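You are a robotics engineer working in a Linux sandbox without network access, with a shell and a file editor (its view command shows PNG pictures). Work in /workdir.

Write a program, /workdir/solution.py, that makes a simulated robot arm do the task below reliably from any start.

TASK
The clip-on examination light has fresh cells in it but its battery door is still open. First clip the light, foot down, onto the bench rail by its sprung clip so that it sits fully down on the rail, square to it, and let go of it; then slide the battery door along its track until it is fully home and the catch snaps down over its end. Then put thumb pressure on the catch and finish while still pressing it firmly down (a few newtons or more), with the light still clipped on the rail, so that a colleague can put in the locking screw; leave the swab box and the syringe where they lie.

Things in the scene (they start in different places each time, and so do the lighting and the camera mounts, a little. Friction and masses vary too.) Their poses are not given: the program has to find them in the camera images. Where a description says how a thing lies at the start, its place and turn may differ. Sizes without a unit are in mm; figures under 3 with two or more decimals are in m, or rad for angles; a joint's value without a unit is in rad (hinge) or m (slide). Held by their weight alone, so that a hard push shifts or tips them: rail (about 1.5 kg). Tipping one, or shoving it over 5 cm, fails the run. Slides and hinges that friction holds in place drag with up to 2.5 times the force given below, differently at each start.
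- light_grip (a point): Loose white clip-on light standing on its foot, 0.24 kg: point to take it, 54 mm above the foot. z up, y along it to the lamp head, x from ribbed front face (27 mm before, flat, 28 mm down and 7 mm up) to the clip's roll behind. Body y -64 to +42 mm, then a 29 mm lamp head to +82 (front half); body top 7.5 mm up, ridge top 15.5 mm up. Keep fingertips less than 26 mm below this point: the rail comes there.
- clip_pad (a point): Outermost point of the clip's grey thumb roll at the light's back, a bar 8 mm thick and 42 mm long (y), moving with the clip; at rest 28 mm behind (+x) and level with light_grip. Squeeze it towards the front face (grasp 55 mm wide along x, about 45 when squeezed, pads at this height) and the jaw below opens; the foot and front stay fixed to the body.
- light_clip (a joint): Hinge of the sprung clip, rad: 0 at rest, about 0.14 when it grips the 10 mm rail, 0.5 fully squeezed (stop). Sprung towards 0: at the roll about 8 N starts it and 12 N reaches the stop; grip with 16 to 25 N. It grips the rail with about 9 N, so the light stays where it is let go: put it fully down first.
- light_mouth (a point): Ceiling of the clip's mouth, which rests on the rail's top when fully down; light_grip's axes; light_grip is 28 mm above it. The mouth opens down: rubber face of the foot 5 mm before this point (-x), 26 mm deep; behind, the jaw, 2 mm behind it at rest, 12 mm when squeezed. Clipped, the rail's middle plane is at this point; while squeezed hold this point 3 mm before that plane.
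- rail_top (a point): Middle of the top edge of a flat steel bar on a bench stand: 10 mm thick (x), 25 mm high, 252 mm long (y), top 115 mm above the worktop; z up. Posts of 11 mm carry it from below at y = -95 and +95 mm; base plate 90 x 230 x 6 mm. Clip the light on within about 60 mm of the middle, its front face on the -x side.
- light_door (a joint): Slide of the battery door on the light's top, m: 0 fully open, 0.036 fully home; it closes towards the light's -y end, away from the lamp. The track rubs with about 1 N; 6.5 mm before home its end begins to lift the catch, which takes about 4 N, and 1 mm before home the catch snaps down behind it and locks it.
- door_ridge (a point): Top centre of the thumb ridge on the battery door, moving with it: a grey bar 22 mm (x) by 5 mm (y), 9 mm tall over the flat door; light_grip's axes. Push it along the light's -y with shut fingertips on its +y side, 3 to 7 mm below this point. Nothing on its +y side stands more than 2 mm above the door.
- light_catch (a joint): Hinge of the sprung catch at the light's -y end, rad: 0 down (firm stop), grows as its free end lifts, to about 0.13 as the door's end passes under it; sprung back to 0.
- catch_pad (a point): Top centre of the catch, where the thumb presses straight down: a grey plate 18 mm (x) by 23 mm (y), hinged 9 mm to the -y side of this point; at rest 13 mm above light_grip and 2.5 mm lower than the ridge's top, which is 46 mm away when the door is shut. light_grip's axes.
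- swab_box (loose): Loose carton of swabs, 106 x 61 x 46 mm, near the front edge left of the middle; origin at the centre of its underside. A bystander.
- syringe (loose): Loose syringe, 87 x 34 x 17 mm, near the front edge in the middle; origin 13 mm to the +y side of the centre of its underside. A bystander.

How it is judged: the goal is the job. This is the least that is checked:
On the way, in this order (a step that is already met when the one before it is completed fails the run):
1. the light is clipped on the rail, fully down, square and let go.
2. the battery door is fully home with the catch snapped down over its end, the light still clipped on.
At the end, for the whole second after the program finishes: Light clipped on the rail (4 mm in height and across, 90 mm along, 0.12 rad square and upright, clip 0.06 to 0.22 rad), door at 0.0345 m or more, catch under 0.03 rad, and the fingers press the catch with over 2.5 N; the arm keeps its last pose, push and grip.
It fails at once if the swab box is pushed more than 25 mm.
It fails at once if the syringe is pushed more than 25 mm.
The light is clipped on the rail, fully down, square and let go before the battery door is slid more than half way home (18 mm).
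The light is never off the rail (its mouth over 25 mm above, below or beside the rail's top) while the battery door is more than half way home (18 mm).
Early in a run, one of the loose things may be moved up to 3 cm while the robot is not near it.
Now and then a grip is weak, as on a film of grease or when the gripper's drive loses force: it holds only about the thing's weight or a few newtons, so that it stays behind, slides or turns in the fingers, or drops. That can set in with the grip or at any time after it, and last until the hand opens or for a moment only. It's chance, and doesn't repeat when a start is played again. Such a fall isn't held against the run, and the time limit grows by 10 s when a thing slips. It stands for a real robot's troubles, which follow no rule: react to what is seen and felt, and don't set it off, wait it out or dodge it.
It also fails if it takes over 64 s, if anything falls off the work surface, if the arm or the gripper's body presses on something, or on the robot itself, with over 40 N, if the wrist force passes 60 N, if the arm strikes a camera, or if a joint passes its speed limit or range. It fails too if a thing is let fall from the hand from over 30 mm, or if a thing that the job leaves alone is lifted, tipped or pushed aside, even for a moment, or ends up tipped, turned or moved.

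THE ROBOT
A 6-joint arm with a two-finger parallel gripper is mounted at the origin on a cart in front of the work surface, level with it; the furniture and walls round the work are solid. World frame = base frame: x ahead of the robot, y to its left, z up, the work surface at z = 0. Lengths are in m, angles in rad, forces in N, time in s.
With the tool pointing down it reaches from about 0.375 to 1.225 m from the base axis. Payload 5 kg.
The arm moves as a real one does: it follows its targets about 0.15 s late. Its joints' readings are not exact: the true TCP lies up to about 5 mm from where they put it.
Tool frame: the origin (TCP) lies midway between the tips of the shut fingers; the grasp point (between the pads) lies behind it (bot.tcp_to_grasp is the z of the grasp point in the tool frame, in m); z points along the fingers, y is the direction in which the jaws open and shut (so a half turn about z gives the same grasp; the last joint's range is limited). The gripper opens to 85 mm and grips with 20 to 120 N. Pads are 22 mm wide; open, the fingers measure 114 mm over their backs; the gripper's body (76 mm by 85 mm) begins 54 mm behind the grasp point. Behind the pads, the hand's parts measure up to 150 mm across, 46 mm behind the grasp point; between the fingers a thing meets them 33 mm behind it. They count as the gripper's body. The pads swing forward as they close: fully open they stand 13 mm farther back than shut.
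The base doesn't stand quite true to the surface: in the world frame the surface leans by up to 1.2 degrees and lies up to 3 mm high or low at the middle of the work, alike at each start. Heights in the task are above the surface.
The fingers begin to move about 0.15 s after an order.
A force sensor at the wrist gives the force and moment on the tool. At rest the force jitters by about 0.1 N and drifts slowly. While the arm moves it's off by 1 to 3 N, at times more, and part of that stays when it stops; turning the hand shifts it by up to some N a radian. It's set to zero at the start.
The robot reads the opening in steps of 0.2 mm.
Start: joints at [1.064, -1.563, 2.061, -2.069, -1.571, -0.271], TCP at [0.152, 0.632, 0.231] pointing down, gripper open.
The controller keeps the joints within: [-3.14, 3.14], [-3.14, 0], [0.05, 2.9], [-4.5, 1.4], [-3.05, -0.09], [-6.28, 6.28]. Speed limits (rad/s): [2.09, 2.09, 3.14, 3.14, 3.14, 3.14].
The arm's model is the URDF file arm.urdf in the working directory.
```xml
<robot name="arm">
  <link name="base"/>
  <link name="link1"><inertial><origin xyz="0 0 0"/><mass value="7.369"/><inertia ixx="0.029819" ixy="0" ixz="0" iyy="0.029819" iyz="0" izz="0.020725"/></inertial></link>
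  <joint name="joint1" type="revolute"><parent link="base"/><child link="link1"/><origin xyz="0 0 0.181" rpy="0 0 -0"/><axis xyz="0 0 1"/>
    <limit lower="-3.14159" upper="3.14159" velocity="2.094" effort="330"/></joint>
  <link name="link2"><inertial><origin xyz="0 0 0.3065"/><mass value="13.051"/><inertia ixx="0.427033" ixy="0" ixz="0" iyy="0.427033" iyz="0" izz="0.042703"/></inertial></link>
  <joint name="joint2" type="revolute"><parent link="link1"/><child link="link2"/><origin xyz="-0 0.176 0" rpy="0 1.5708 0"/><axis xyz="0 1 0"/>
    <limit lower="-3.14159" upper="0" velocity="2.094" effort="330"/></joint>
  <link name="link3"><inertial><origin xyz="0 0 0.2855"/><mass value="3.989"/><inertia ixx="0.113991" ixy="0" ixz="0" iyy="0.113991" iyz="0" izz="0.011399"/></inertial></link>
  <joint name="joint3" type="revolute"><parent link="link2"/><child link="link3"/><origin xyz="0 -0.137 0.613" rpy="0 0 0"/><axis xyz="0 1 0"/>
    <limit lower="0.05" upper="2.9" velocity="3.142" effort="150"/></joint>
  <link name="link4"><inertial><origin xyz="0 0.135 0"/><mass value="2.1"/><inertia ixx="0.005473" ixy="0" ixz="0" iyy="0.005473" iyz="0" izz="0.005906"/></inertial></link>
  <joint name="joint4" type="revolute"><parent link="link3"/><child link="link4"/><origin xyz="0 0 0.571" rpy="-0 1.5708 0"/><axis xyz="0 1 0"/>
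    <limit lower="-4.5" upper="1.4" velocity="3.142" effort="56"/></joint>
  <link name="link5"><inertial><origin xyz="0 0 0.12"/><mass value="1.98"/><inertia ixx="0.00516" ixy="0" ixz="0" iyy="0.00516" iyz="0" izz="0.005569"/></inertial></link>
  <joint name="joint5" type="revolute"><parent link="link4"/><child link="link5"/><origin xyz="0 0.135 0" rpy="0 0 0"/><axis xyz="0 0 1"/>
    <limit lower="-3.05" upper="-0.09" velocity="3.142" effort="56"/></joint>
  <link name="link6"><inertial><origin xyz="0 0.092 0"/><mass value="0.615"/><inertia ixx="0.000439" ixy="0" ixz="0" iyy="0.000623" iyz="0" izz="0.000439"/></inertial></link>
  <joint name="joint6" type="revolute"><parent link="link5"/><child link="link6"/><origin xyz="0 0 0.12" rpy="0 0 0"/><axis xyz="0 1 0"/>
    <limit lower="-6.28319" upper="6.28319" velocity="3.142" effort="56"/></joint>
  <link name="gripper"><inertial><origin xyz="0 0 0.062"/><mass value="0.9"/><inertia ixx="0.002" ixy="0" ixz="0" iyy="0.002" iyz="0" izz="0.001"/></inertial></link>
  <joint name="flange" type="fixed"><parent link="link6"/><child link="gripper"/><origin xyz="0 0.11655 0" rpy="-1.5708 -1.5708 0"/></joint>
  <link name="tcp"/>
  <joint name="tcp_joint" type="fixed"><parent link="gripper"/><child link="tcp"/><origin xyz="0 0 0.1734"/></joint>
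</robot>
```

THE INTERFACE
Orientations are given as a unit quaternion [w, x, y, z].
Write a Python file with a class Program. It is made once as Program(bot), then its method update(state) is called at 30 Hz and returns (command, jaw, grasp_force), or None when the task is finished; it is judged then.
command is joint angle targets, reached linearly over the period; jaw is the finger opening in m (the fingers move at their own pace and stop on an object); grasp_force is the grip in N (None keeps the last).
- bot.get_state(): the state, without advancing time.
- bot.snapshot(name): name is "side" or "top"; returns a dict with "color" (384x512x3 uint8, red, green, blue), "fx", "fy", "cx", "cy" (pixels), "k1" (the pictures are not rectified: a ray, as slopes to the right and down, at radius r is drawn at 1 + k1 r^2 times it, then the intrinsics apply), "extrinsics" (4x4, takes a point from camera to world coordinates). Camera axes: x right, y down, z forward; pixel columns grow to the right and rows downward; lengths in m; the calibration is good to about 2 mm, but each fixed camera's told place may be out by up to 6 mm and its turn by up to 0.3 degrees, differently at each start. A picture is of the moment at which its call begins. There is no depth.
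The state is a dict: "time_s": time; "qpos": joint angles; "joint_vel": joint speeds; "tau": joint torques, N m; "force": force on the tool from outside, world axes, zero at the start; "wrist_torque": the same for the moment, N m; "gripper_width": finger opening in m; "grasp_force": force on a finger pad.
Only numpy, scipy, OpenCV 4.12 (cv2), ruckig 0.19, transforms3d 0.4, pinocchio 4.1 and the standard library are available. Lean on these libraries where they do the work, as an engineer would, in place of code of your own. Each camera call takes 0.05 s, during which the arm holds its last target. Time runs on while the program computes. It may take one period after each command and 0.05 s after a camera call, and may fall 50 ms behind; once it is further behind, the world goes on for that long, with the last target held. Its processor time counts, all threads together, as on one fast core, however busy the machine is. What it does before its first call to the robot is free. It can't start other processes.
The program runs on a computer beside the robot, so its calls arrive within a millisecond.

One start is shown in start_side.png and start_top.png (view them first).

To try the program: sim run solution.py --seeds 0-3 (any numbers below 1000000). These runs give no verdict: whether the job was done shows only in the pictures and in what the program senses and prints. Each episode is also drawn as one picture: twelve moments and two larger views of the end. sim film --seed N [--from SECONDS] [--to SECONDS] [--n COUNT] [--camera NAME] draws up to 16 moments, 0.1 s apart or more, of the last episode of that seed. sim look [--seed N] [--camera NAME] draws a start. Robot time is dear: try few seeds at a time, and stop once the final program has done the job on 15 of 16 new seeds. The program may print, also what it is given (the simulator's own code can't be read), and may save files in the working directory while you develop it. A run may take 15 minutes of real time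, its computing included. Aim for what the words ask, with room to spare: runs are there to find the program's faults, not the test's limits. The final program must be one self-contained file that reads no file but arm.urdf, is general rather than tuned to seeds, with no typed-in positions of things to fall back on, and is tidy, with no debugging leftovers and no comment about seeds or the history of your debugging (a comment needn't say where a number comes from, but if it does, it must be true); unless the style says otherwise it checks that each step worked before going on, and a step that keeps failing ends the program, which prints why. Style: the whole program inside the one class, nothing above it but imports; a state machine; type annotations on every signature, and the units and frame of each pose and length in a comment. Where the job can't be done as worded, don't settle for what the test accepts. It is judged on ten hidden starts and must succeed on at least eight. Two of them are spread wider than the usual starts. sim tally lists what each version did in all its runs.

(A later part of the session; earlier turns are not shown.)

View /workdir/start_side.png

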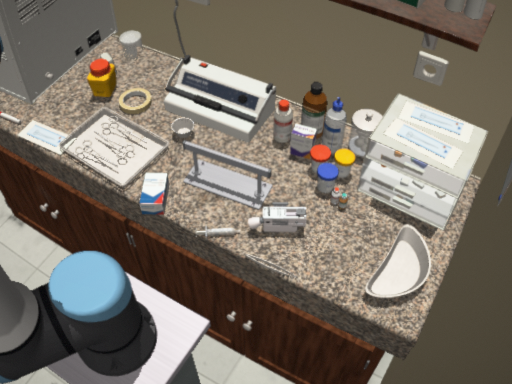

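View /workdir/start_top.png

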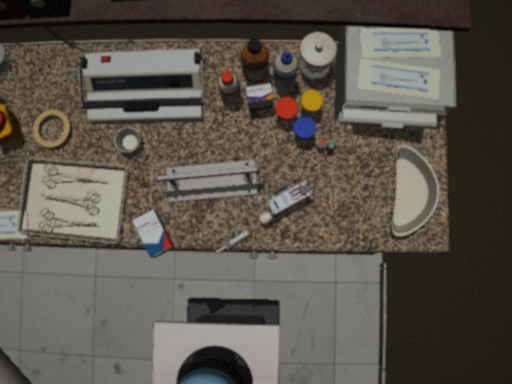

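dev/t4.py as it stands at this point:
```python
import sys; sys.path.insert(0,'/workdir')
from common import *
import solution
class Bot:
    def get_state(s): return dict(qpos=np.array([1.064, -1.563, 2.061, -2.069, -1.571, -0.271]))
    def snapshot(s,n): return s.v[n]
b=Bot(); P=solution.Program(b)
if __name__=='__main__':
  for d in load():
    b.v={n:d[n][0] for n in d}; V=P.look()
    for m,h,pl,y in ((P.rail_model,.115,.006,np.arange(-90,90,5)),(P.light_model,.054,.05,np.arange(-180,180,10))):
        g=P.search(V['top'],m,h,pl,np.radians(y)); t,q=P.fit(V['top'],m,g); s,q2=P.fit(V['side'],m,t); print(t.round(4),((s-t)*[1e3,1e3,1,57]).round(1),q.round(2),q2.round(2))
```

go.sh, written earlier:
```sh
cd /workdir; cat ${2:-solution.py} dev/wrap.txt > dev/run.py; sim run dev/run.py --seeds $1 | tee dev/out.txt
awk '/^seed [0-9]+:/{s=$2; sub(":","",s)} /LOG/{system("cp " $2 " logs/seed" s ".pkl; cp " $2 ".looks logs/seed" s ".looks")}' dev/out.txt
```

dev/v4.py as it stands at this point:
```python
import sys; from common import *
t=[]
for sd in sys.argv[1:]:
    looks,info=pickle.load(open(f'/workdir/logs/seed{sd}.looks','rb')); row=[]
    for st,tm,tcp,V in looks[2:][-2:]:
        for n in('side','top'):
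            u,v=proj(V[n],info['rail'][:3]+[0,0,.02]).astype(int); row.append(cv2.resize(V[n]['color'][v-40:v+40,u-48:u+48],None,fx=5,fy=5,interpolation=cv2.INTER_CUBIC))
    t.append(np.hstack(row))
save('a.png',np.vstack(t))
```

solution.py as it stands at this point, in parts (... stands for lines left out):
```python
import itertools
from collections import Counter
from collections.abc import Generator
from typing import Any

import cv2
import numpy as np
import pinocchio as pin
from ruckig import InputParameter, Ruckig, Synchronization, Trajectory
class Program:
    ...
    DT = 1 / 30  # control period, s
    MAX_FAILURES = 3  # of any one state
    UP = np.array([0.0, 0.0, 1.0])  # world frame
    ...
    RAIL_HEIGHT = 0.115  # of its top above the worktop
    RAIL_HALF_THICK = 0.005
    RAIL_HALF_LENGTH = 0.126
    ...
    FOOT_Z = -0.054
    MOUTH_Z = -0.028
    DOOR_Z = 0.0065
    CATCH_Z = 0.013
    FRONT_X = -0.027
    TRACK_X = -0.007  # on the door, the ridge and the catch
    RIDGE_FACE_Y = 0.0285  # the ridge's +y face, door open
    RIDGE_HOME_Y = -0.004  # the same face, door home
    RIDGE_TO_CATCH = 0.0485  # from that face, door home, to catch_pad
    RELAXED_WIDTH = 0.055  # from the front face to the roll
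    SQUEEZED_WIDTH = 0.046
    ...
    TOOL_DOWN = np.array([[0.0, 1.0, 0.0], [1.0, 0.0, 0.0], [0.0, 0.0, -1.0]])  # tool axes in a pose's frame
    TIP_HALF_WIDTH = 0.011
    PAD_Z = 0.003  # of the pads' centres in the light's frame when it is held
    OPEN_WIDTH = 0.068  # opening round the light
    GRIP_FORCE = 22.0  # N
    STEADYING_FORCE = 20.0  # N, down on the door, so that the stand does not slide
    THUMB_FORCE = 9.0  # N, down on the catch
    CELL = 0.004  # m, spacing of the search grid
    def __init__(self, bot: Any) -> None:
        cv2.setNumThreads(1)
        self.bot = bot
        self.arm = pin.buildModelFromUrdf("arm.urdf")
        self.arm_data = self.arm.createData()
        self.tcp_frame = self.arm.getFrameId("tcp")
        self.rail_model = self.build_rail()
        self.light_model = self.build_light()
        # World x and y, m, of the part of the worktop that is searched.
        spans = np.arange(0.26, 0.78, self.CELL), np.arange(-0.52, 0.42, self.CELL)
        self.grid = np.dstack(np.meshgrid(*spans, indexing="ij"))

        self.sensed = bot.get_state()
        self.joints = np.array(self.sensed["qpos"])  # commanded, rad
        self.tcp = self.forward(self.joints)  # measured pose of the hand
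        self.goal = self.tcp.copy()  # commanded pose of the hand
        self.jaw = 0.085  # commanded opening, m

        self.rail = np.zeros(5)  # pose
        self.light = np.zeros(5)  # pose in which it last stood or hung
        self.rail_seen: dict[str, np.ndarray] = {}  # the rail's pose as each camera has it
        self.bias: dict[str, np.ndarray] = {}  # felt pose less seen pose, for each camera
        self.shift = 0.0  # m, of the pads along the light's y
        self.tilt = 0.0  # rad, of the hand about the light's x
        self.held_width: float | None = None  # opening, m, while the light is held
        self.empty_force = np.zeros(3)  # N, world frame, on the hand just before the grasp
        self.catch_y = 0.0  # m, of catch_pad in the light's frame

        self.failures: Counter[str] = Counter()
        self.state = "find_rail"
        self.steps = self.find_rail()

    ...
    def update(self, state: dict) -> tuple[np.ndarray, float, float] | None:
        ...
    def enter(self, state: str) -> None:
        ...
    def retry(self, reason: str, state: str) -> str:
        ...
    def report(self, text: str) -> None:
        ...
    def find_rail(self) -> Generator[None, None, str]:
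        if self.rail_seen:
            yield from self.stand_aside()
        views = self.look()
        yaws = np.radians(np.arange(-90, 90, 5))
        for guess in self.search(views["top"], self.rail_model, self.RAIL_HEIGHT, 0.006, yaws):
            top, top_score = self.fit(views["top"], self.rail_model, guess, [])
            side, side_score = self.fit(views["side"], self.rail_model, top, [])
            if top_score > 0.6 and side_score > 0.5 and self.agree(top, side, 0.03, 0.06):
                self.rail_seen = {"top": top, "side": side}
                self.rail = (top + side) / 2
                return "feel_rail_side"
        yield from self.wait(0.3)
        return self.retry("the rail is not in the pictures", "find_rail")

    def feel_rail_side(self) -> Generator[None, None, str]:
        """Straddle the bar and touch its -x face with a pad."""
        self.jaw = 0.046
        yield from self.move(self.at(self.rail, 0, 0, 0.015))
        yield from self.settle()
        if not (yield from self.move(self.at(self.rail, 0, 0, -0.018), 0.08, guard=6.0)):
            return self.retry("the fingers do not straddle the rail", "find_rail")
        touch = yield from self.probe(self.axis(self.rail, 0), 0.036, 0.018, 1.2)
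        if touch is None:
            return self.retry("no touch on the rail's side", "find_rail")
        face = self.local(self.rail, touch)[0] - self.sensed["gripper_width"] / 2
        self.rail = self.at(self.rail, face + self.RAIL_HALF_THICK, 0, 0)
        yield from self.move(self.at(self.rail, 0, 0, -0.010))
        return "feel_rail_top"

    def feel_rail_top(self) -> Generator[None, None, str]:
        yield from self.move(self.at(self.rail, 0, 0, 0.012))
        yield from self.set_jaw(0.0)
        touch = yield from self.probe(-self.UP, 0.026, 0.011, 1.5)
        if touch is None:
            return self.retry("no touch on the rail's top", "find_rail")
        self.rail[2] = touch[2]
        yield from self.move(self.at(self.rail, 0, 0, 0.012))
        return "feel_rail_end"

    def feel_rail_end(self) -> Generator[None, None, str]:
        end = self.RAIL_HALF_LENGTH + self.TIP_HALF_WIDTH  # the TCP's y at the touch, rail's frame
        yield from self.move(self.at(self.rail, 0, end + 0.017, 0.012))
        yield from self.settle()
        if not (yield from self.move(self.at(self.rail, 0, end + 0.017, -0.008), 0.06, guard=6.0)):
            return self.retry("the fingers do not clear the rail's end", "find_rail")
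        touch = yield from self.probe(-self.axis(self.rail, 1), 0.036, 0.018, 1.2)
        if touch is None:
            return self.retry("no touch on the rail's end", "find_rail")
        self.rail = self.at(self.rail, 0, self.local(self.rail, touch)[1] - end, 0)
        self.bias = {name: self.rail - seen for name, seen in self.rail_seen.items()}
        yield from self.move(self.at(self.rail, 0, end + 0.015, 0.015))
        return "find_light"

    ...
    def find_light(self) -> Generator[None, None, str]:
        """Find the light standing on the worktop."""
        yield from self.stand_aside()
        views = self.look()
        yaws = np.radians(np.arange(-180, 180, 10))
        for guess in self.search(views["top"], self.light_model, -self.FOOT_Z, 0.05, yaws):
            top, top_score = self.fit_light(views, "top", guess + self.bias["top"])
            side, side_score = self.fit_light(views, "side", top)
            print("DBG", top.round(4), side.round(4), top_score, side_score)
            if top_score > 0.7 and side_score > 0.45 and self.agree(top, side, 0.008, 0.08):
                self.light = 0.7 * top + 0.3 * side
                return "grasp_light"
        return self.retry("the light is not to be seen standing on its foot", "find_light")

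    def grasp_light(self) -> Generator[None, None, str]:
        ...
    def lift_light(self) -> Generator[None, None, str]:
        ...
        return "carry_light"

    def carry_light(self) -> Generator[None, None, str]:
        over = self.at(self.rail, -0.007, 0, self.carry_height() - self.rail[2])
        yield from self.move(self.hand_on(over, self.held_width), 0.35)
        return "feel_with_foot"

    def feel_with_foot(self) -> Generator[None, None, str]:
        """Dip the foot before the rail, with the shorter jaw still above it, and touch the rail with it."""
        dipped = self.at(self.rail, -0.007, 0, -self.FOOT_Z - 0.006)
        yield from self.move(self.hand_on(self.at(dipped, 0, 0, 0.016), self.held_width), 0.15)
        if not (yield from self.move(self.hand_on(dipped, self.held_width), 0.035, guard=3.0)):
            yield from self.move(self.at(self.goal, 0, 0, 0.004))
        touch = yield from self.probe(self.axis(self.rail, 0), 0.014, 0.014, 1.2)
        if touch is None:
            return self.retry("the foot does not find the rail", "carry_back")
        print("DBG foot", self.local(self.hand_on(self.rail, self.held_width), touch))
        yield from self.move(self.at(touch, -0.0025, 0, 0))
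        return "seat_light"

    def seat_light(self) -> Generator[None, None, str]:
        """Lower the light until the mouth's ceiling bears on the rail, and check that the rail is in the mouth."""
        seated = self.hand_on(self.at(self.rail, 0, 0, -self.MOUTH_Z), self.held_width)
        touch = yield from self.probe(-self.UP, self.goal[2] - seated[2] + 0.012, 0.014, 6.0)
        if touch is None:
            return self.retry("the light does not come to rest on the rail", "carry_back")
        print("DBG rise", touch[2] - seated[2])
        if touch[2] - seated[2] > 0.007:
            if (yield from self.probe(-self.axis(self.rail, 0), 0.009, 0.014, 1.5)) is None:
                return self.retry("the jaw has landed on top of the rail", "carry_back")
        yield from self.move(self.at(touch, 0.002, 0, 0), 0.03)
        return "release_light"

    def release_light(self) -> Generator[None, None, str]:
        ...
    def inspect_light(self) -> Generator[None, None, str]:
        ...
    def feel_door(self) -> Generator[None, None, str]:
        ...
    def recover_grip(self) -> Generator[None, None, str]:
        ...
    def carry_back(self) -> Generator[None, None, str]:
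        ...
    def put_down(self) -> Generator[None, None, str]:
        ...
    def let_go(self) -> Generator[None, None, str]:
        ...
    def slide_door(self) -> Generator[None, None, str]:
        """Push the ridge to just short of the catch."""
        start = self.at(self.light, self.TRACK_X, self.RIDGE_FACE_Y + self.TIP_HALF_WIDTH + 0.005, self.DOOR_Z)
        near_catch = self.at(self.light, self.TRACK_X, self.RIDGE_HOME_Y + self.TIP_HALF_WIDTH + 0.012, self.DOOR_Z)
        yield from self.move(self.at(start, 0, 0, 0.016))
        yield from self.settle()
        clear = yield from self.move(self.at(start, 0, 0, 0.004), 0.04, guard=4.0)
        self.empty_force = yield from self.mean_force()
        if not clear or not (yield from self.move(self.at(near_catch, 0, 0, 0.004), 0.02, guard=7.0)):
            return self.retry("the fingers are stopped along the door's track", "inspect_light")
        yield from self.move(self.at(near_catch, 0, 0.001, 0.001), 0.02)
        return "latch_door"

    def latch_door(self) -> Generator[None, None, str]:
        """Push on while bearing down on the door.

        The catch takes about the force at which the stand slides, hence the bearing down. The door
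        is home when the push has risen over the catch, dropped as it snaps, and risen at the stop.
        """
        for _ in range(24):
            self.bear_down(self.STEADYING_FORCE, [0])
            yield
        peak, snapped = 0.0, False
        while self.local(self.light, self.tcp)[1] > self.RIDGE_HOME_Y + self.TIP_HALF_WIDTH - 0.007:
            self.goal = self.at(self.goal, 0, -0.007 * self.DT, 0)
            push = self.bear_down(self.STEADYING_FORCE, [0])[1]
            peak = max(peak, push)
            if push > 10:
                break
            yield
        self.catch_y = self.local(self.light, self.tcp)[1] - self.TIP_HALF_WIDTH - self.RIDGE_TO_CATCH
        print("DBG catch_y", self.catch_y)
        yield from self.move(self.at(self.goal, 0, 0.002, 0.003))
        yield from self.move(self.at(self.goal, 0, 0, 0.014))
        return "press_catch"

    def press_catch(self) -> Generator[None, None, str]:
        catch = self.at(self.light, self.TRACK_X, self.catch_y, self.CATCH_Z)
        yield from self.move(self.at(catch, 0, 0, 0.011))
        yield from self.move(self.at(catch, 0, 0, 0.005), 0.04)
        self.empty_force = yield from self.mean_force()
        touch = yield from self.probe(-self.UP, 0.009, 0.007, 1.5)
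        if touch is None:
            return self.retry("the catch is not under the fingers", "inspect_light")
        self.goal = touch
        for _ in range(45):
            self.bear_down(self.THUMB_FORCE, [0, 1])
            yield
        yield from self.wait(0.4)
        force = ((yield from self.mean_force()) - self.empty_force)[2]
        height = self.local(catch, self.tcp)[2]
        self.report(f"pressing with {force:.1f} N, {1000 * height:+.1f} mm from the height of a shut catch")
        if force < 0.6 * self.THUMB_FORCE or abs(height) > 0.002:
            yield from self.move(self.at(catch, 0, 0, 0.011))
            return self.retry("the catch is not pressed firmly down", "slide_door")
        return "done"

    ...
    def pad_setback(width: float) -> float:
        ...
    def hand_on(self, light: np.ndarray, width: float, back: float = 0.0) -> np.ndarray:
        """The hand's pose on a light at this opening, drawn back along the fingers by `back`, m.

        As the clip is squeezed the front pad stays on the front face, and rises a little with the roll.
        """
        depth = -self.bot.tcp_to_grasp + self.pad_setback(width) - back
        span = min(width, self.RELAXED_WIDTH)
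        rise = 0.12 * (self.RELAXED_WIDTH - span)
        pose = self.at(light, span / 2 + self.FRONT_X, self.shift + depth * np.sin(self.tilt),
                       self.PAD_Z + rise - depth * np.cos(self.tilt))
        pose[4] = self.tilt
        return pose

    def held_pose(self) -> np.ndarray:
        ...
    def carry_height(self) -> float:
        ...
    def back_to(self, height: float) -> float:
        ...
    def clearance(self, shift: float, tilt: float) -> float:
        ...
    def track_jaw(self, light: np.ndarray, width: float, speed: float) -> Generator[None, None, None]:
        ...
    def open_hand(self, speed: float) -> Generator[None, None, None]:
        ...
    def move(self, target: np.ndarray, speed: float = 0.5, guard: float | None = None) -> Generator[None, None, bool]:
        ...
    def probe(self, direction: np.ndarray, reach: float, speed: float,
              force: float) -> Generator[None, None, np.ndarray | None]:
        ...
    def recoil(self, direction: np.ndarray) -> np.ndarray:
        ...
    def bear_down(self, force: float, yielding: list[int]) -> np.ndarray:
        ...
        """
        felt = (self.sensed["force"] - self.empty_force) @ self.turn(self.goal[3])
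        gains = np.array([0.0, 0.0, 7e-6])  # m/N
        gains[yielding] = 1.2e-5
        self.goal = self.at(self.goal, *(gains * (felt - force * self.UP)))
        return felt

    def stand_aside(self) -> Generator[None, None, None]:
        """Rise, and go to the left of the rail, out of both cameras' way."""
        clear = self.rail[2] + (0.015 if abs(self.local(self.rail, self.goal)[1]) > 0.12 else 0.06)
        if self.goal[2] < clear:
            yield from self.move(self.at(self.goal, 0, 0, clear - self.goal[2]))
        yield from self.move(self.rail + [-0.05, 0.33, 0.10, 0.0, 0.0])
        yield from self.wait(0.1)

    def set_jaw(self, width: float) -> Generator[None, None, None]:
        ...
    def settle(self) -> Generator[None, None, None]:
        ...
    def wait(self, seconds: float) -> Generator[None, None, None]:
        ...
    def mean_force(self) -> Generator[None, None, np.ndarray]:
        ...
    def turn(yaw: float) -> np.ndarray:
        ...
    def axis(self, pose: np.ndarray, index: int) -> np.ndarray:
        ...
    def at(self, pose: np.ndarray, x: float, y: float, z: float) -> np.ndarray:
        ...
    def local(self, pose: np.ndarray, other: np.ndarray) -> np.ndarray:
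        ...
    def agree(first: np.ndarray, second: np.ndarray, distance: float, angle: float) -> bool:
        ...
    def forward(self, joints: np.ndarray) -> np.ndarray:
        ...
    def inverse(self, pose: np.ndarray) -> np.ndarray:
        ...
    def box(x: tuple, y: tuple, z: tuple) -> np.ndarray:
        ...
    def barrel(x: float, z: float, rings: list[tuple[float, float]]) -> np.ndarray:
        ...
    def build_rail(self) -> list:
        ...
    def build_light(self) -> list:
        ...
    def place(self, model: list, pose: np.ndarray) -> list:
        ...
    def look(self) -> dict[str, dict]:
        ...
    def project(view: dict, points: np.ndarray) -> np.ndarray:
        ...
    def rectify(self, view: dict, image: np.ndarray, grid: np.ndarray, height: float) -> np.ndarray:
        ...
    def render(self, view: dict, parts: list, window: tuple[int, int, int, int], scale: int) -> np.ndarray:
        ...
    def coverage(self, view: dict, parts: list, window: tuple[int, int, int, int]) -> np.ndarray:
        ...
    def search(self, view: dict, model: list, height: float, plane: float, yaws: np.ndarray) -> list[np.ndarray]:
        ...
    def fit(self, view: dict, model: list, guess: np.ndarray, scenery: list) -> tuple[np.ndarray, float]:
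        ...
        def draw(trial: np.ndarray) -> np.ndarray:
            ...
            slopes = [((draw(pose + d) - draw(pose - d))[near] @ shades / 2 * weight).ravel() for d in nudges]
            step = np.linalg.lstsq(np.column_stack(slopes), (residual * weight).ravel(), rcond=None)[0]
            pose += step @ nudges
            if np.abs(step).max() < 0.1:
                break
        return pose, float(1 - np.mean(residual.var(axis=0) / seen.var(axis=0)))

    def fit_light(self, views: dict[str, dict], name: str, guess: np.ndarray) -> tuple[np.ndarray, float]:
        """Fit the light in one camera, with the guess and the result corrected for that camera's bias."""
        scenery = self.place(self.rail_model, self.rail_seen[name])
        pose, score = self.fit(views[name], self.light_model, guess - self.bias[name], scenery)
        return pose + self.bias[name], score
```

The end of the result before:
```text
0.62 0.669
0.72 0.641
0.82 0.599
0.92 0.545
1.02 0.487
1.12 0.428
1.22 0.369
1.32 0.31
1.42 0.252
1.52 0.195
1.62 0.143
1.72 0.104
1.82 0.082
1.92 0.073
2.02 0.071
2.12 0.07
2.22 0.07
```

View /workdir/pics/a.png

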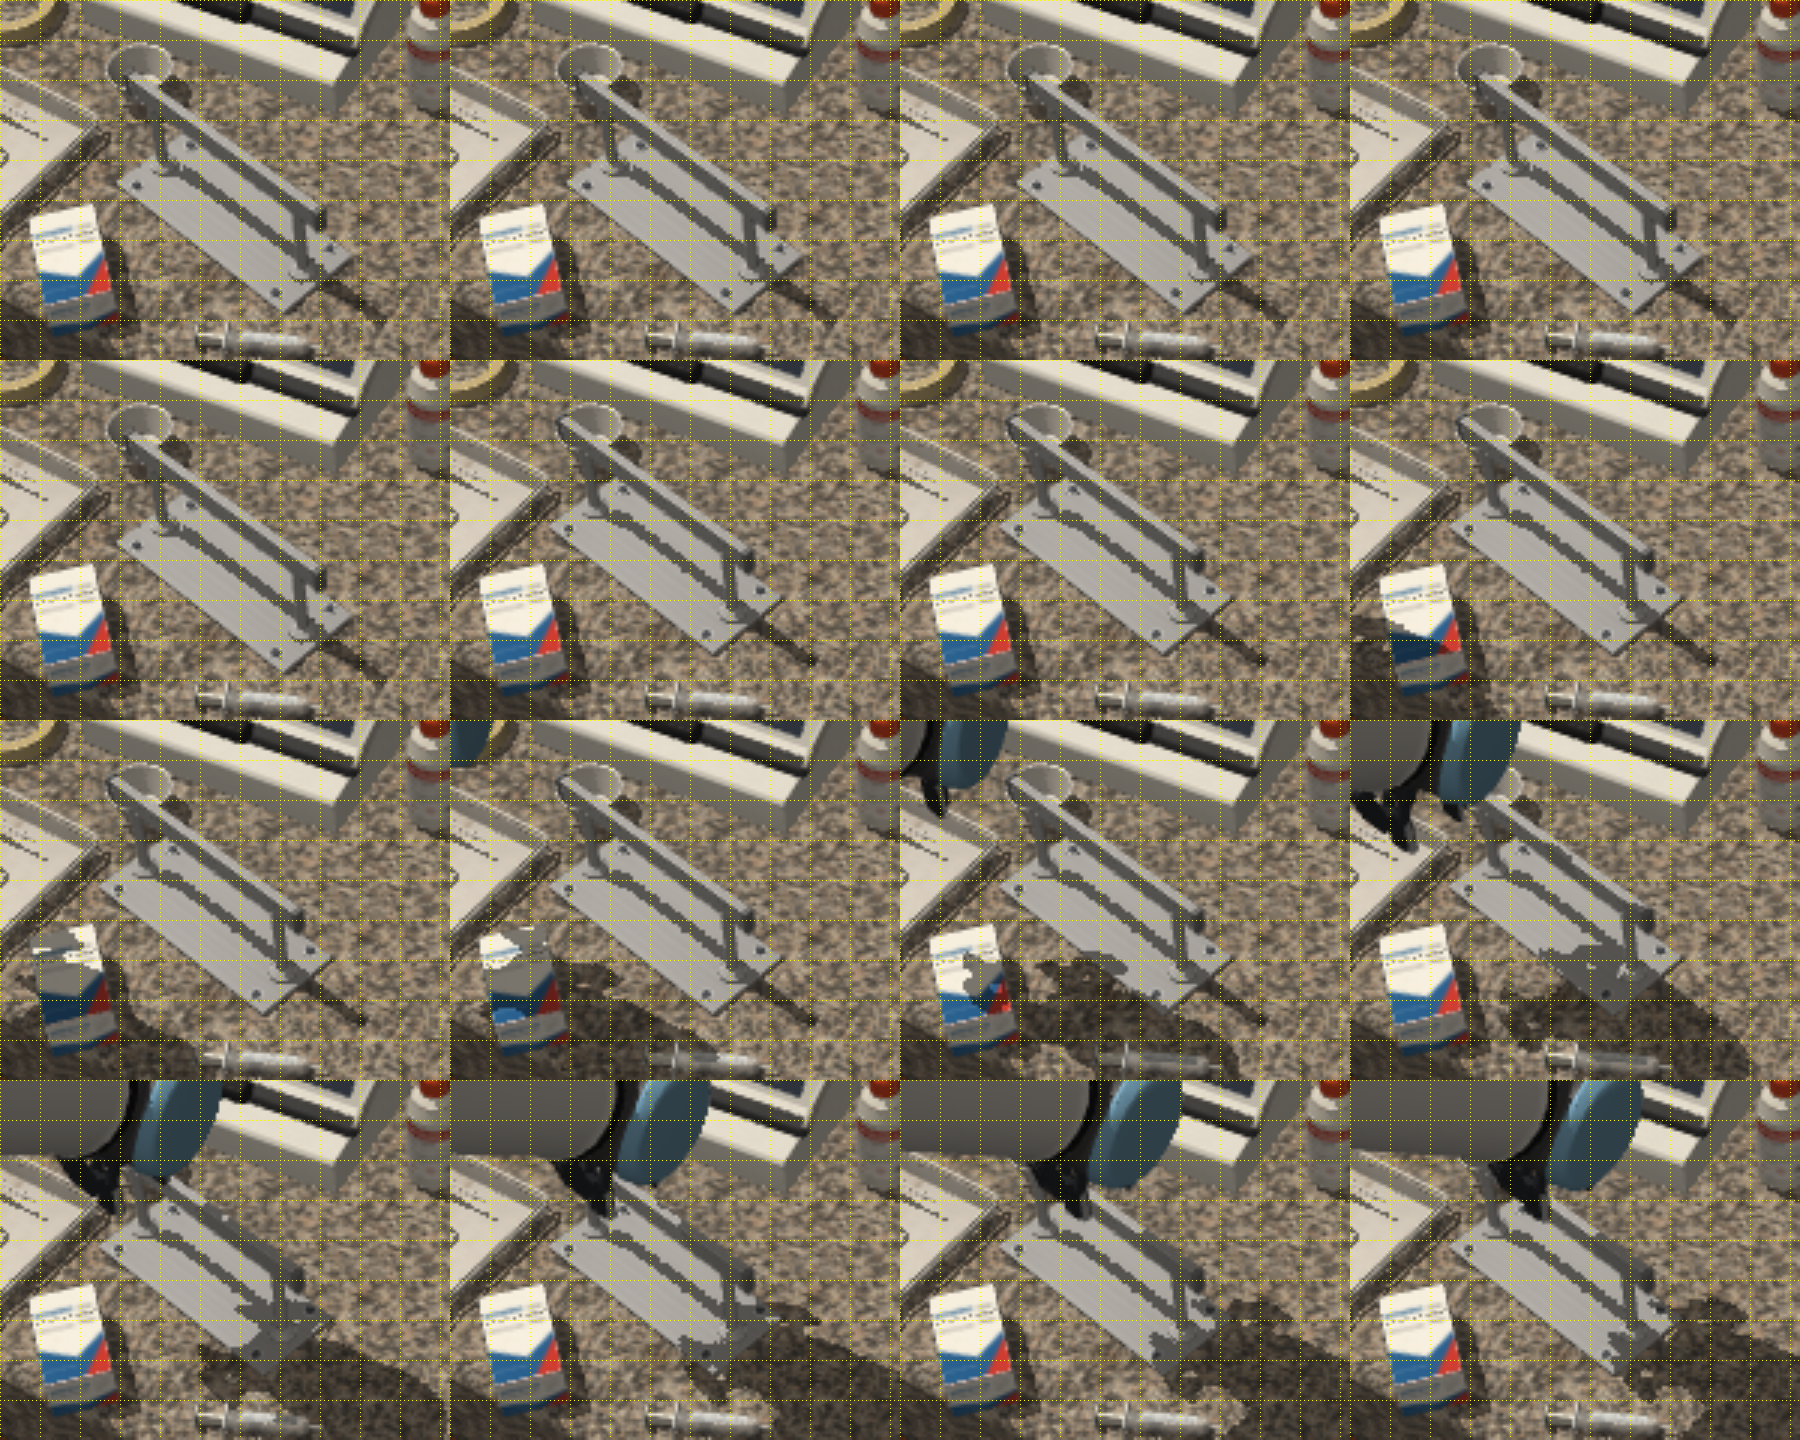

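```bash
cd /workdir; python3 - <<'E'
s=open('solution.py').read()
def rep(a,b):
    global s
    assert s.count(a)==1,(s.count(a),a); s=s.replace(a,b)
rep('''                return "feel_rail_side"
''','''                return "approach_rail"
''')
rep('''    def feel_rail_side(self) -> Generator[None, None, str]:
        """Straddle the bar and touch its -x face with a pad."""
        self.jaw = 0.046
        yield from self.move(self.at(self.rail, 0, 0, 0.015))
        yield from self.settle()
        if not (yield from self.move(self.at(self.rail, 0, 0, -0.018), 0.08, guard=6.0)):
''','''    def approach_rail(self) -> Generator[None, None, str]:
        """Hover over the rail and look again, for it may have been moved meanwhile."""
        self.jaw = 0.046
        yield from self.move(self.at(self.rail, 0, 0.03, 0.03))
        if not self.follow_rail(self.look(), "side"):
            return self.retry("the rail is not to be seen under the hand", "find_rail")
        return "feel_rail_side"

    def feel_rail_side(self) -> Generator[None, None, str]:
        """Straddle the bar and touch its -x face with a pad."""
        yield from self.move(self.at(self.rail, 0, 0, 0.010))
        if not (yield from self.move(self.at(self.rail, 0, 0, -0.017), 0.04, guard=4.0)):
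''')
rep("0.026, 0.011, 1.5","0.026, 0.010, 1.2")
rep('''        yield from self.move(self.at(self.rail, 0, end + 0.017, 0.012))
        yield from self.settle()
        if not (yield from self.move(self.at(self.rail, 0, end + 0.017, -0.008), 0.06, guard=6.0)):''','''        yield from self.move(self.at(self.rail, 0, end + 0.017, 0.008))
        if not (yield from self.move(self.at(self.rail, 0, end + 0.017, -0.007), 0.035, guard=4.0)):''')
rep('''        views = self.look()
        yaws = np.radians(np.arange(-180, 180, 10))
''','''        views = self.look()
        if not self.follow_rail(views, "top"):
            return self.retry("the rail is no longer to be seen", "find_light")
        yaws = np.radians(np.arange(-180, 180, 10))
''')
rep('''    def fit_light(self''','''    def follow_rail(self, views: dict[str, dict], name: str) -> bool:
        """Find the rail again in one camera and, if it has been moved, move its poses along. False if not found."""
        before = self.rail_seen[name]
        guesses = self.search(views[name], self.rail_model, self.RAIL_HEIGHT, 0.006, before[3] + np.linspace(-0.2, 0.2, 9))
        guesses = [before] + [guess for guess in guesses if self.agree(guess, before, 0.045, 0.3)][:1]
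        fits = [self.fit(views[name], self.rail_model, guess, []) for guess in guesses]
        print("DBG follow", name, [(((p - before) * 1000).round(1), round(q, 2)) for p, q in fits])
        now, score = max(fits, key=operator.itemgetter(1))
        if score < 0.4:
            return False
        if not self.agree(now, before, 0.004, 0.02):
            self.rail = self.rail + now - before
            self.rail_seen = {camera: seen + now - before for camera, seen in self.rail_seen.items()}
        return True

    def fit_light(self''')
rep("import itertools\n","import itertools\nimport operator\n")
rep("over = self.at(self.rail, -0.007","over = self.at(self.rail, -0.005")
rep("dipped = self.at(self.rail, -0.007, 0, -self.FOOT_Z - 0.006)","dipped = self.at(self.rail, -0.005, 0, -self.FOOT_Z - 0.010)")
rep("self.at(dipped, 0, 0, 0.016)","self.at(dipped, 0, 0, 0.018)")
rep("0.014, 0.014, 1.2)","0.017, 0.014, 1.2)")
rep('''        print("DBG rise", touch[2] - seated[2])''','''        print("DBG rise", touch[2] - seated[2])''')
rep("rise = 0.12 *","rise = 0.2 *")
open('solution.py','w').write(s)
E
bash dev/go.sh 0-3 | grep -vE " s  [a-z_]+$"; for i in 0 1 2 3; do python3 dev/plot.py logs/seed$i.pkl 15 60 pics/p$i.png; done
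```

View /workdir/pics/p0.png

View /workdir/pics/p2.png

```text
seed 0: ran (10.03 s, 0.97 s of it while the program computed)
  peaks (forces smoothed over 0.04 s; joint_speed as a share of its limit): {'wrist_N': 2.29, 'joint_speed': 0.61}
  printed:
    LOG /workdir/logs/4656210306504_2699.pkl
    DBG follow side [(array([-0.1,  0.1,  0. , -3.7,  0. ]), 0.39), (array([-0.2,  0.1,  0. , -3.4,  0. ]), 0.4)]
      1.9 s  approach_rail: the rail is not to be seen under the hand
    DBG follow side [(array([-0.2,  0.2,  0. , -3.5,  0. ]), 0.37), (array([-0.3, -0.2,  0. , -5. ,  0. ]), 0.36)]
      5.2 s  approach_rail: the rail is not to be seen under the hand
    DBG follow side [(array([-0.4, -0.2,  0. , -3.3,  0. ]), 0.36), (array([-0.4, -0.4,  0. , -2.6,  0. ]), 0.36)]
      8.5 s  giving up in approach_rail: the rail is not to be seen under the hand
seed 1: ran (42.14 s, 0.44 s of it while the program computed)
  peaks (forces smoothed over 0.04 s; joint_speed as a share of its limit): {'wrist_N': 23.34, 'joint_speed': 0.61}
  printed:
    LOG /workdir/logs/4656020083846_8092.pkl
    DBG follow side [(array([ 0.1, -0.3,  0. , -1.9,  0. ]), 0.54), (array([ 0.1, -0.6,  0. , -1.4,  0. ]), 0.55)]
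    DBG follow top [(array([ 1.3, -0.9,  0. ,  1.9,  0. ]), 0.73), (array([ 1.3, -1. ,  0. ,  1.7,  0. ]), 0.73)]
    DBG [ 0.52   -0.2273  0.0571  0.2204  0.    ] [ 0.521  -0.2266  0.0571  0.222   0.    ] 0.8625808954238892 0.8062635660171509
    DBG 0.0 0.0 0.01
    DBG weight 2.5799043127659664
    DBG foot [4.98623162e-03 1.40802073e-17 4.40000000e-02]
    DBG rise -0.0017704927196856568
    DBG inspect [ 0.0024 -0.0022  0.    ] 0.011977447830140597 0.754763126373291
    DBG door 0.0006795727303272325
    DBG catch_y -0.05140135270031374
     40.8 s  pressing with 8.5 N, +0.2 mm from the height of a shut catch
seed 2: ran (43.2 s, 0.6 s of it while the program computed)
  peaks (forces smoothed over 0.04 s; joint_speed as a share of its limit): {'wrist_N': 21.89, 'joint_speed': 0.61}
  printed:
    LOG /workdir/logs/4656119618130_1585.pkl
    DBG follow side [(array([ 9.4, 27.6,  0. , -7.1,  0. ]), 0.55), (array([ 9.5, 27.8,  0. , -8.1,  0. ]), 0.55)]
    DBG follow top [(array([ 1.1, -1.7,  0. ,  2.4,  0. ]), 0.79), (array([ 1.2, -1.6,  0. ,  2.4,  0. ]), 0.79)]
    DBG [ 0.4986 -0.2554  0.0548 -0.3458  0.    ] [ 0.5013 -0.2537  0.0548 -0.3451  0.    ] 0.8765448927879333 0.8191465139389038
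    DBG 0.0 0.0 0.01
    DBG weight 1.938293457027238
    DBG foot [ 4.53447017e-03 -2.60166287e-16  4.40000000e-02]
    DBG rise -0.004382092211734023
    DBG inspect [ 0.0016 -0.002   0.    ] 0.017838862761855118 0.7923226356506348
    DBG door 0.0007010189036695536
    DBG catch_y -0.05172421398757885
     41.9 s  pressing with 8.4 N, +0.1 mm from the height of a shut catch
seed 3: ran (9.92 s, 0.53 s of it while the program computed)
  peaks (forces smoothed over 0.04 s; joint_speed as a share of its limit): {'wrist_N': 2.06, 'joint_speed': 0.65}
  printed:
    LOG /workdir/logs/4656122608319_5947.pkl
    DBG follow side [(array([-0. ,  0. ,  0. , -1.5,  0. ]), 0.24), (array([ 0.1, -0.2,  0. , -1.8,  0. ]), 0.24)]
      2.1 s  approach_rail: the rail is not to be seen under the hand
    DBG follow side [(array([-0.2, -0.1,  0. , -1.1,  0. ]), 0.27), (array([-0.2, -0.3,  0. , -0.9,  0. ]), 0.27)]
      5.3 s  approach_rail: the rail is not to be seen under the hand
    DBG follow side [(array([-0.1, -0.1,  0. , -0.9,  0. ]), 0.27), (array([-0.1, -0.3,  0. , -1. ,  0. ]), 0.27)]
      8.5 s  giving up in approach_rail: the rail is not to be seen under the hand
seed 0 drawn, picture: /workdir/pics/film_24_0.png
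seed 1 drawn, picture: /workdir/pics/film_24_1.png
seed 2 drawn, picture: /workdir/pics/film_24_2.png
seed 3 drawn, picture: /workdir/pics/film_24_3.png
4 run
Traceback (most recent call last):
  File "/workdir/dev/plot.py", line 18, in <module>
    plot(pickle.load(open(sys.argv[1],'rb')),*map(float,sys.argv[2:4]),*sys.argv[4:5])
    ~~~~^^^^^^^^^^^^^^^^^^^^^^^^^^^^^^^^^^^^^^^^^^^^^^^^^^^^^^^^^^^^^^^^^^^^^^^^^^^^^^
  File "/workdir/dev/plot.py", line 6, in plot
    X=((t-t[0])/(t[-1]-t[0])*(W-70)+60).astype(int); ims=[]
          ~^^^
IndexError: index 0 is out of bounds for axis 0 with size 0
Traceback (most recent call last):
  File "/workdir/dev/plot.py", line 18, in <module>
    plot(pickle.load(open(sys.argv[1],'rb')),*map(float,sys.argv[2:4]),*sys.argv[4:5])
    ~~~~^^^^^^^^^^^^^^^^^^^^^^^^^^^^^^^^^^^^^^^^^^^^^^^^^^^^^^^^^^^^^^^^^^^^^^^^^^^^^^
  File "/workdir/dev/plot.py", line 6, in plot
    X=((t-t[0])/(t[-1]-t[0])*(W-70)+60).astype(int); ims=[]
          ~^^^
IndexError: index 0 is out of bounds for axis 0 with size 0
```

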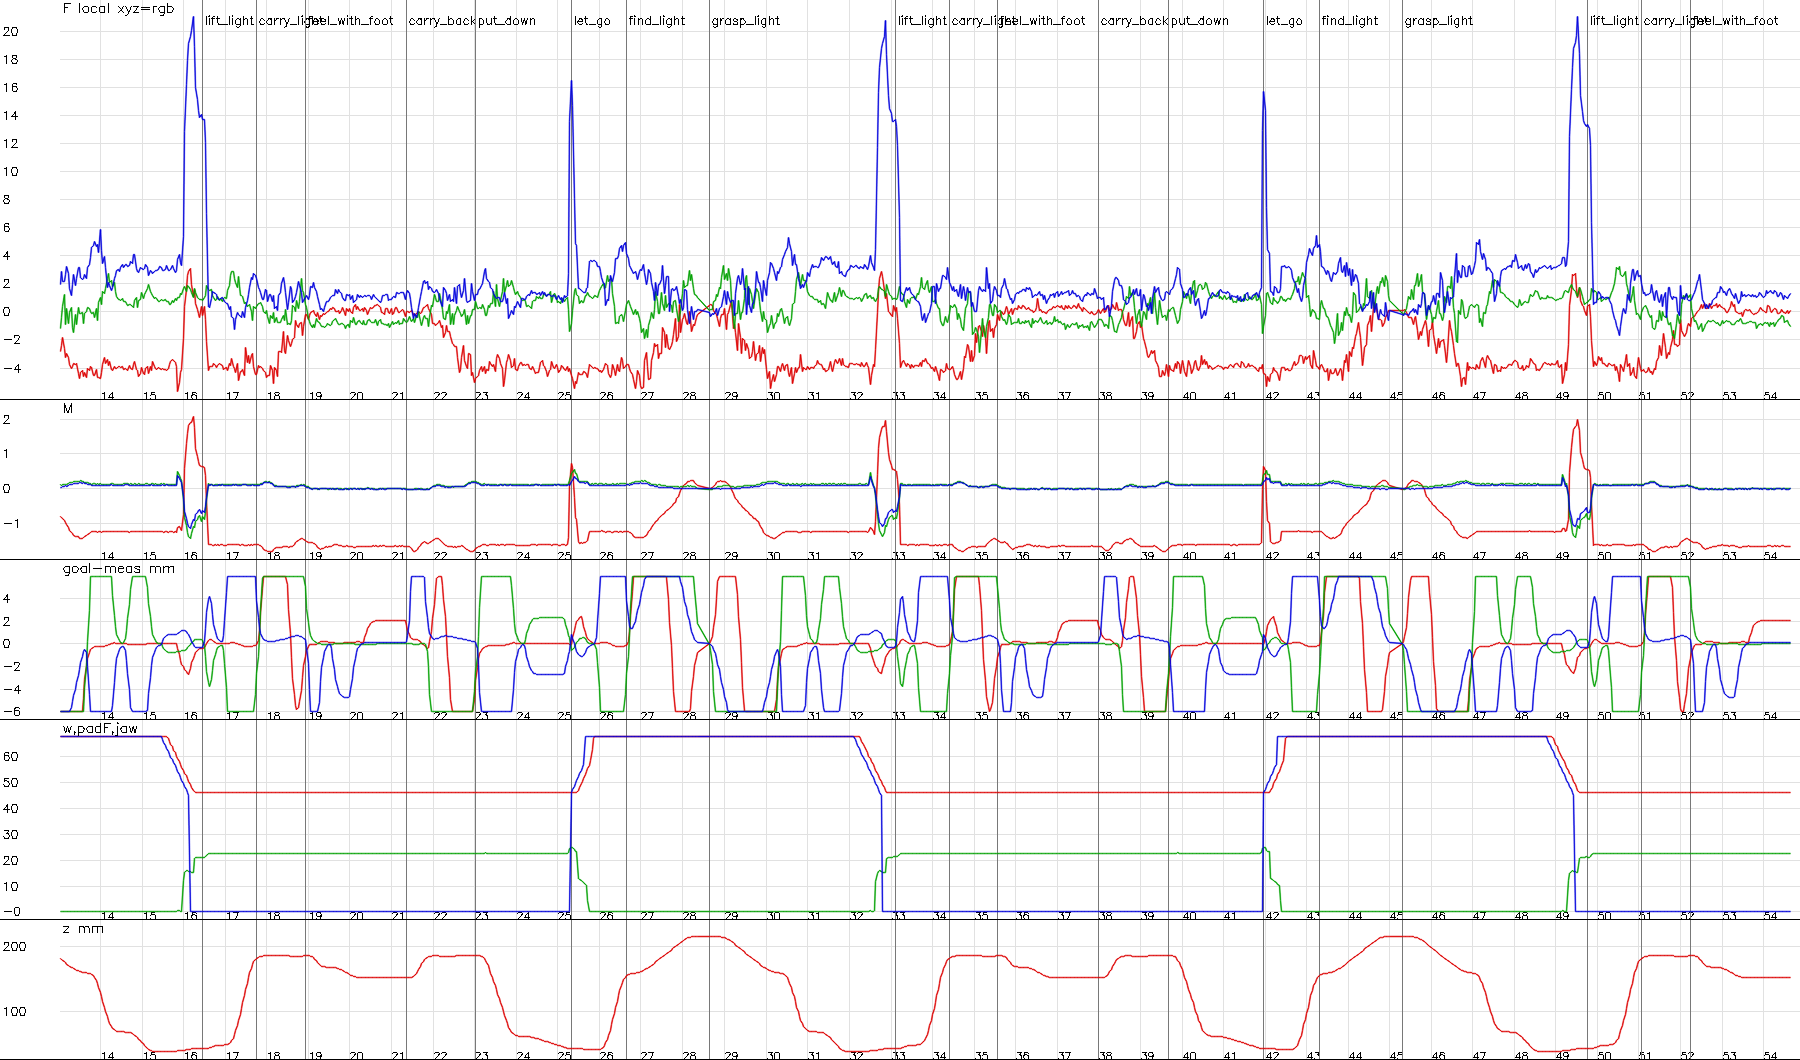

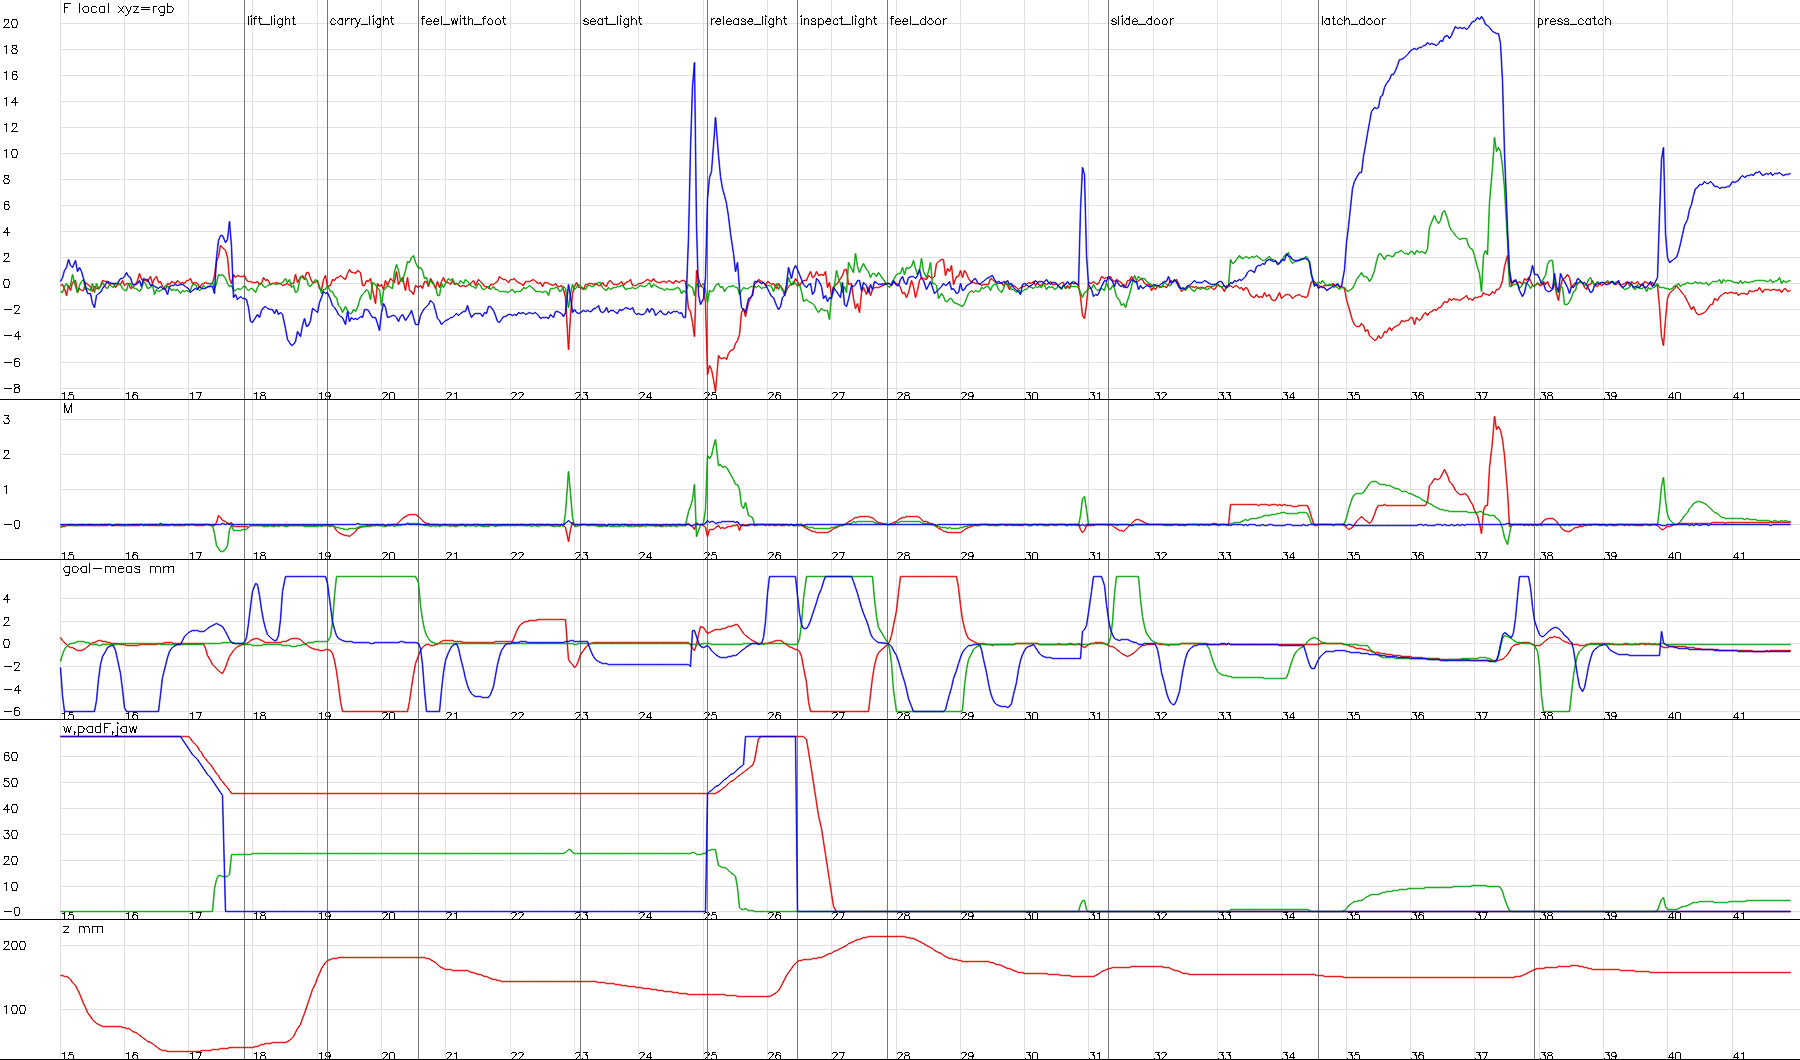

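```bash
cd /workdir; python3 - <<'E'
s=open('solution.py').read()
def rep(a,b):
    global s
    assert s.count(a)==1,(s.count(a),a); s=s.replace(a,b)
a=s.index("    def follow_rail"); b=s.index("    def fit_light")
s=s[:a]+'''    def follow_rail(self, views: dict[str, dict], name: str) -> bool:
        """Find the rail again in one camera and move its poses along with it. False if it is not found."""
        before = self.rail_seen[name]
        yaws = before[3] + np.linspace(-0.24, 0.24, 9)
        for guess in self.search(views[name], self.rail_model, self.RAIL_HEIGHT, 0.006, yaws):
            if not self.agree(guess, before, 0.045, 0.3):
                continue
            now, _ = self.fit(views[name], self.rail_model, guess, [])
            contrast = self.contrast(views[name], self.place(self.rail_model, now))
            print("DBG follow", name, ((now - before) * 1000).round(1), contrast)
            if contrast > 0.45:
                self.rail = self.rail + now - before
                self.rail_seen = {camera: seen + now - before for camera, seen in self.rail_seen.items()}
                return True
        return False

    def contrast(self, view: dict, parts: list) -> float:
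        """The share of grey pixels inside the outline of world parts, less the share just outside it."""
        inside = self.render(view, parts, (0, 0, *view["color"].shape[1::-1]), 1) > 0
        ring = (cv2.dilate(inside.astype(np.uint8), np.ones((9, 9), np.uint8)) > 0) & ~inside
        grey = np.clip(view["features"][..., 0] / 4, 0, 1)
        return float(grey[inside].mean() - grey[ring].mean())

'''+s[b:]
rep("import operator\n","")
a=s.index("    def feel_with_foot"); b=s.index("    def seat_light")
s=s[:a]+'''    def feel_with_foot(self) -> Generator[None, None, str]:
        """Dip the foot before the rail, with the shorter jaw still above it, and touch the rail with it."""
        level = self.hand_on(self.at(self.rail, -0.004, 0, -self.FOOT_Z), self.held_width)
        for dip in (0.011, 0.016):
            yield from self.move(self.at(level, 0, 0, 0.008), 0.15)
            if not (yield from self.move(self.at(level, 0, 0, -dip), 0.03, guard=3.0)):
                yield from self.move(self.at(self.goal, 0, 0, 0.003))
            touch = yield from self.probe(self.axis(self.rail, 0), 0.016, 0.013, 1.2)
            if touch is not None:
                print("DBG foot", self.local(self.hand_on(self.rail, self.held_width), touch))
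                yield from self.move(self.at(touch, -0.0025, 0, 0))
                return "seat_light"
        return self.retry("the foot does not find the rail", "carry_back")

'''+s[b:]
rep("over = self.at(self.rail, -0.005","over = self.at(self.rail, -0.004")
rep("self.move(self.at(touch, 0.002, 0, 0), 0.03)","self.move(self.at(touch, 0, 0, 0.0004), 0.03)")
rep('''            return self.retry("the fingers are stopped along the door's track", "inspect_light")''','''            yield from self.lift_fingers()
            return self.retry("the fingers are stopped along the door's track", "slide_door")''')
a=s.index("        peak, snapped = 0.0, False"); b=s.index("    def press_catch")
s=s[:a]+'''        home = self.RIDGE_HOME_Y + self.TIP_HALF_WIDTH  # the TCP's y there, light's frame
        peak, stopped = 0.0, False
        while not stopped and self.local(self.light, self.goal)[1] > home - 0.008:
            self.goal = self.at(self.goal, 0, -0.007 * self.DT, 0)
            push = self.bear_down(self.STEADYING_FORCE, [0])[1]
            if not self.snapped:
                peak = max(peak, push)
                self.snapped = peak > 3.0 and push < peak - 2.0
            stopped = push > (max(peak + 1.5, 7.0) if self.snapped else 12.0)
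            yield
        self.catch_y = self.local(self.light, self.tcp)[1] - self.TIP_HALF_WIDTH - self.RIDGE_TO_CATCH
        print("DBG catch_y", self.catch_y, peak)
        yield from self.lift_fingers()
        if not self.snapped:
            return self.retry("the catch has not snapped", "slide_door")
        if not stopped:
            return self.retry("the door has not met its stop", "slide_door")
        return "press_catch"

'''+s[b:]
rep('''            return self.retry("the catch is not under the fingers", "inspect_light")''','''            yield from self.lift_fingers()
            return self.retry("the catch is not under the fingers", "slide_door")''')
rep('''            yield from self.move(self.at(catch, 0, 0, 0.011))
            return self.retry''','''            yield from self.lift_fingers()
            return self.retry''')
rep('''    def stand_aside(self)''','''    def lift_fingers(self) -> Generator[None, None, None]:
        """Back the fingertips off the ridge and raise them above it."""
        yield from self.move(self.at(self.goal, 0, 0.002, 0.003))
        yield from self.move(self.at(self.goal, 0, 0, self.light[2] + 0.023 - self.goal[2]))

    def stand_aside(self)''')
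rep('''        self.catch_y = 0.0''','''        self.snapped = False  # whether the catch has been felt to snap
        self.catch_y = 0.0''')
open('solution.py','w').write(s)
E
sed -i 's/^class Bot:/class Bot:\n    tcp_to_grasp=-0.0187/' dev/t4.py
cat > dev/t6.py <<'E'
from t4 import *
for sd in sys.argv[1:]:
    looks,info=pickle.load(open(f'/workdir/logs/seed{sd}.looks','rb'))
    b.v=looks[0][3]; P.rail_seen={}; P.sensed['time_s']=0
    try: next(P.find_rail())
    except StopIteration: pass
    b.v=looks[1][3]; V=P.look(); print(sd,P.follow_rail(V,'side'),[round(P.contrast(V['side'],P.place(P.rail_model,P.at(P.rail_seen['side'],*d))),2) for d in((.01,0,0),(0,.02,0))])
E
python3 dev/t6.py 0 1 2 3
```

```text
DBG follow side [-0.2  0.1  0.  -3.4  0. ] 0.6290551424026489
0 True [0.38, 0.49]
DBG follow side [ 0.1 -0.5  0.  -2.9  0. ] 0.7000221610069275
1 True [0.35, 0.5]
DBG follow side [ 9.5 27.8  0.  -8.1  0. ] 0.756597101688385
2 True [0.49, 0.52]
DBG follow side [ 0.1 -0.2  0.  -1.8  0. ] 0.7775861024856567
3 True [0.44, 0.58]
```

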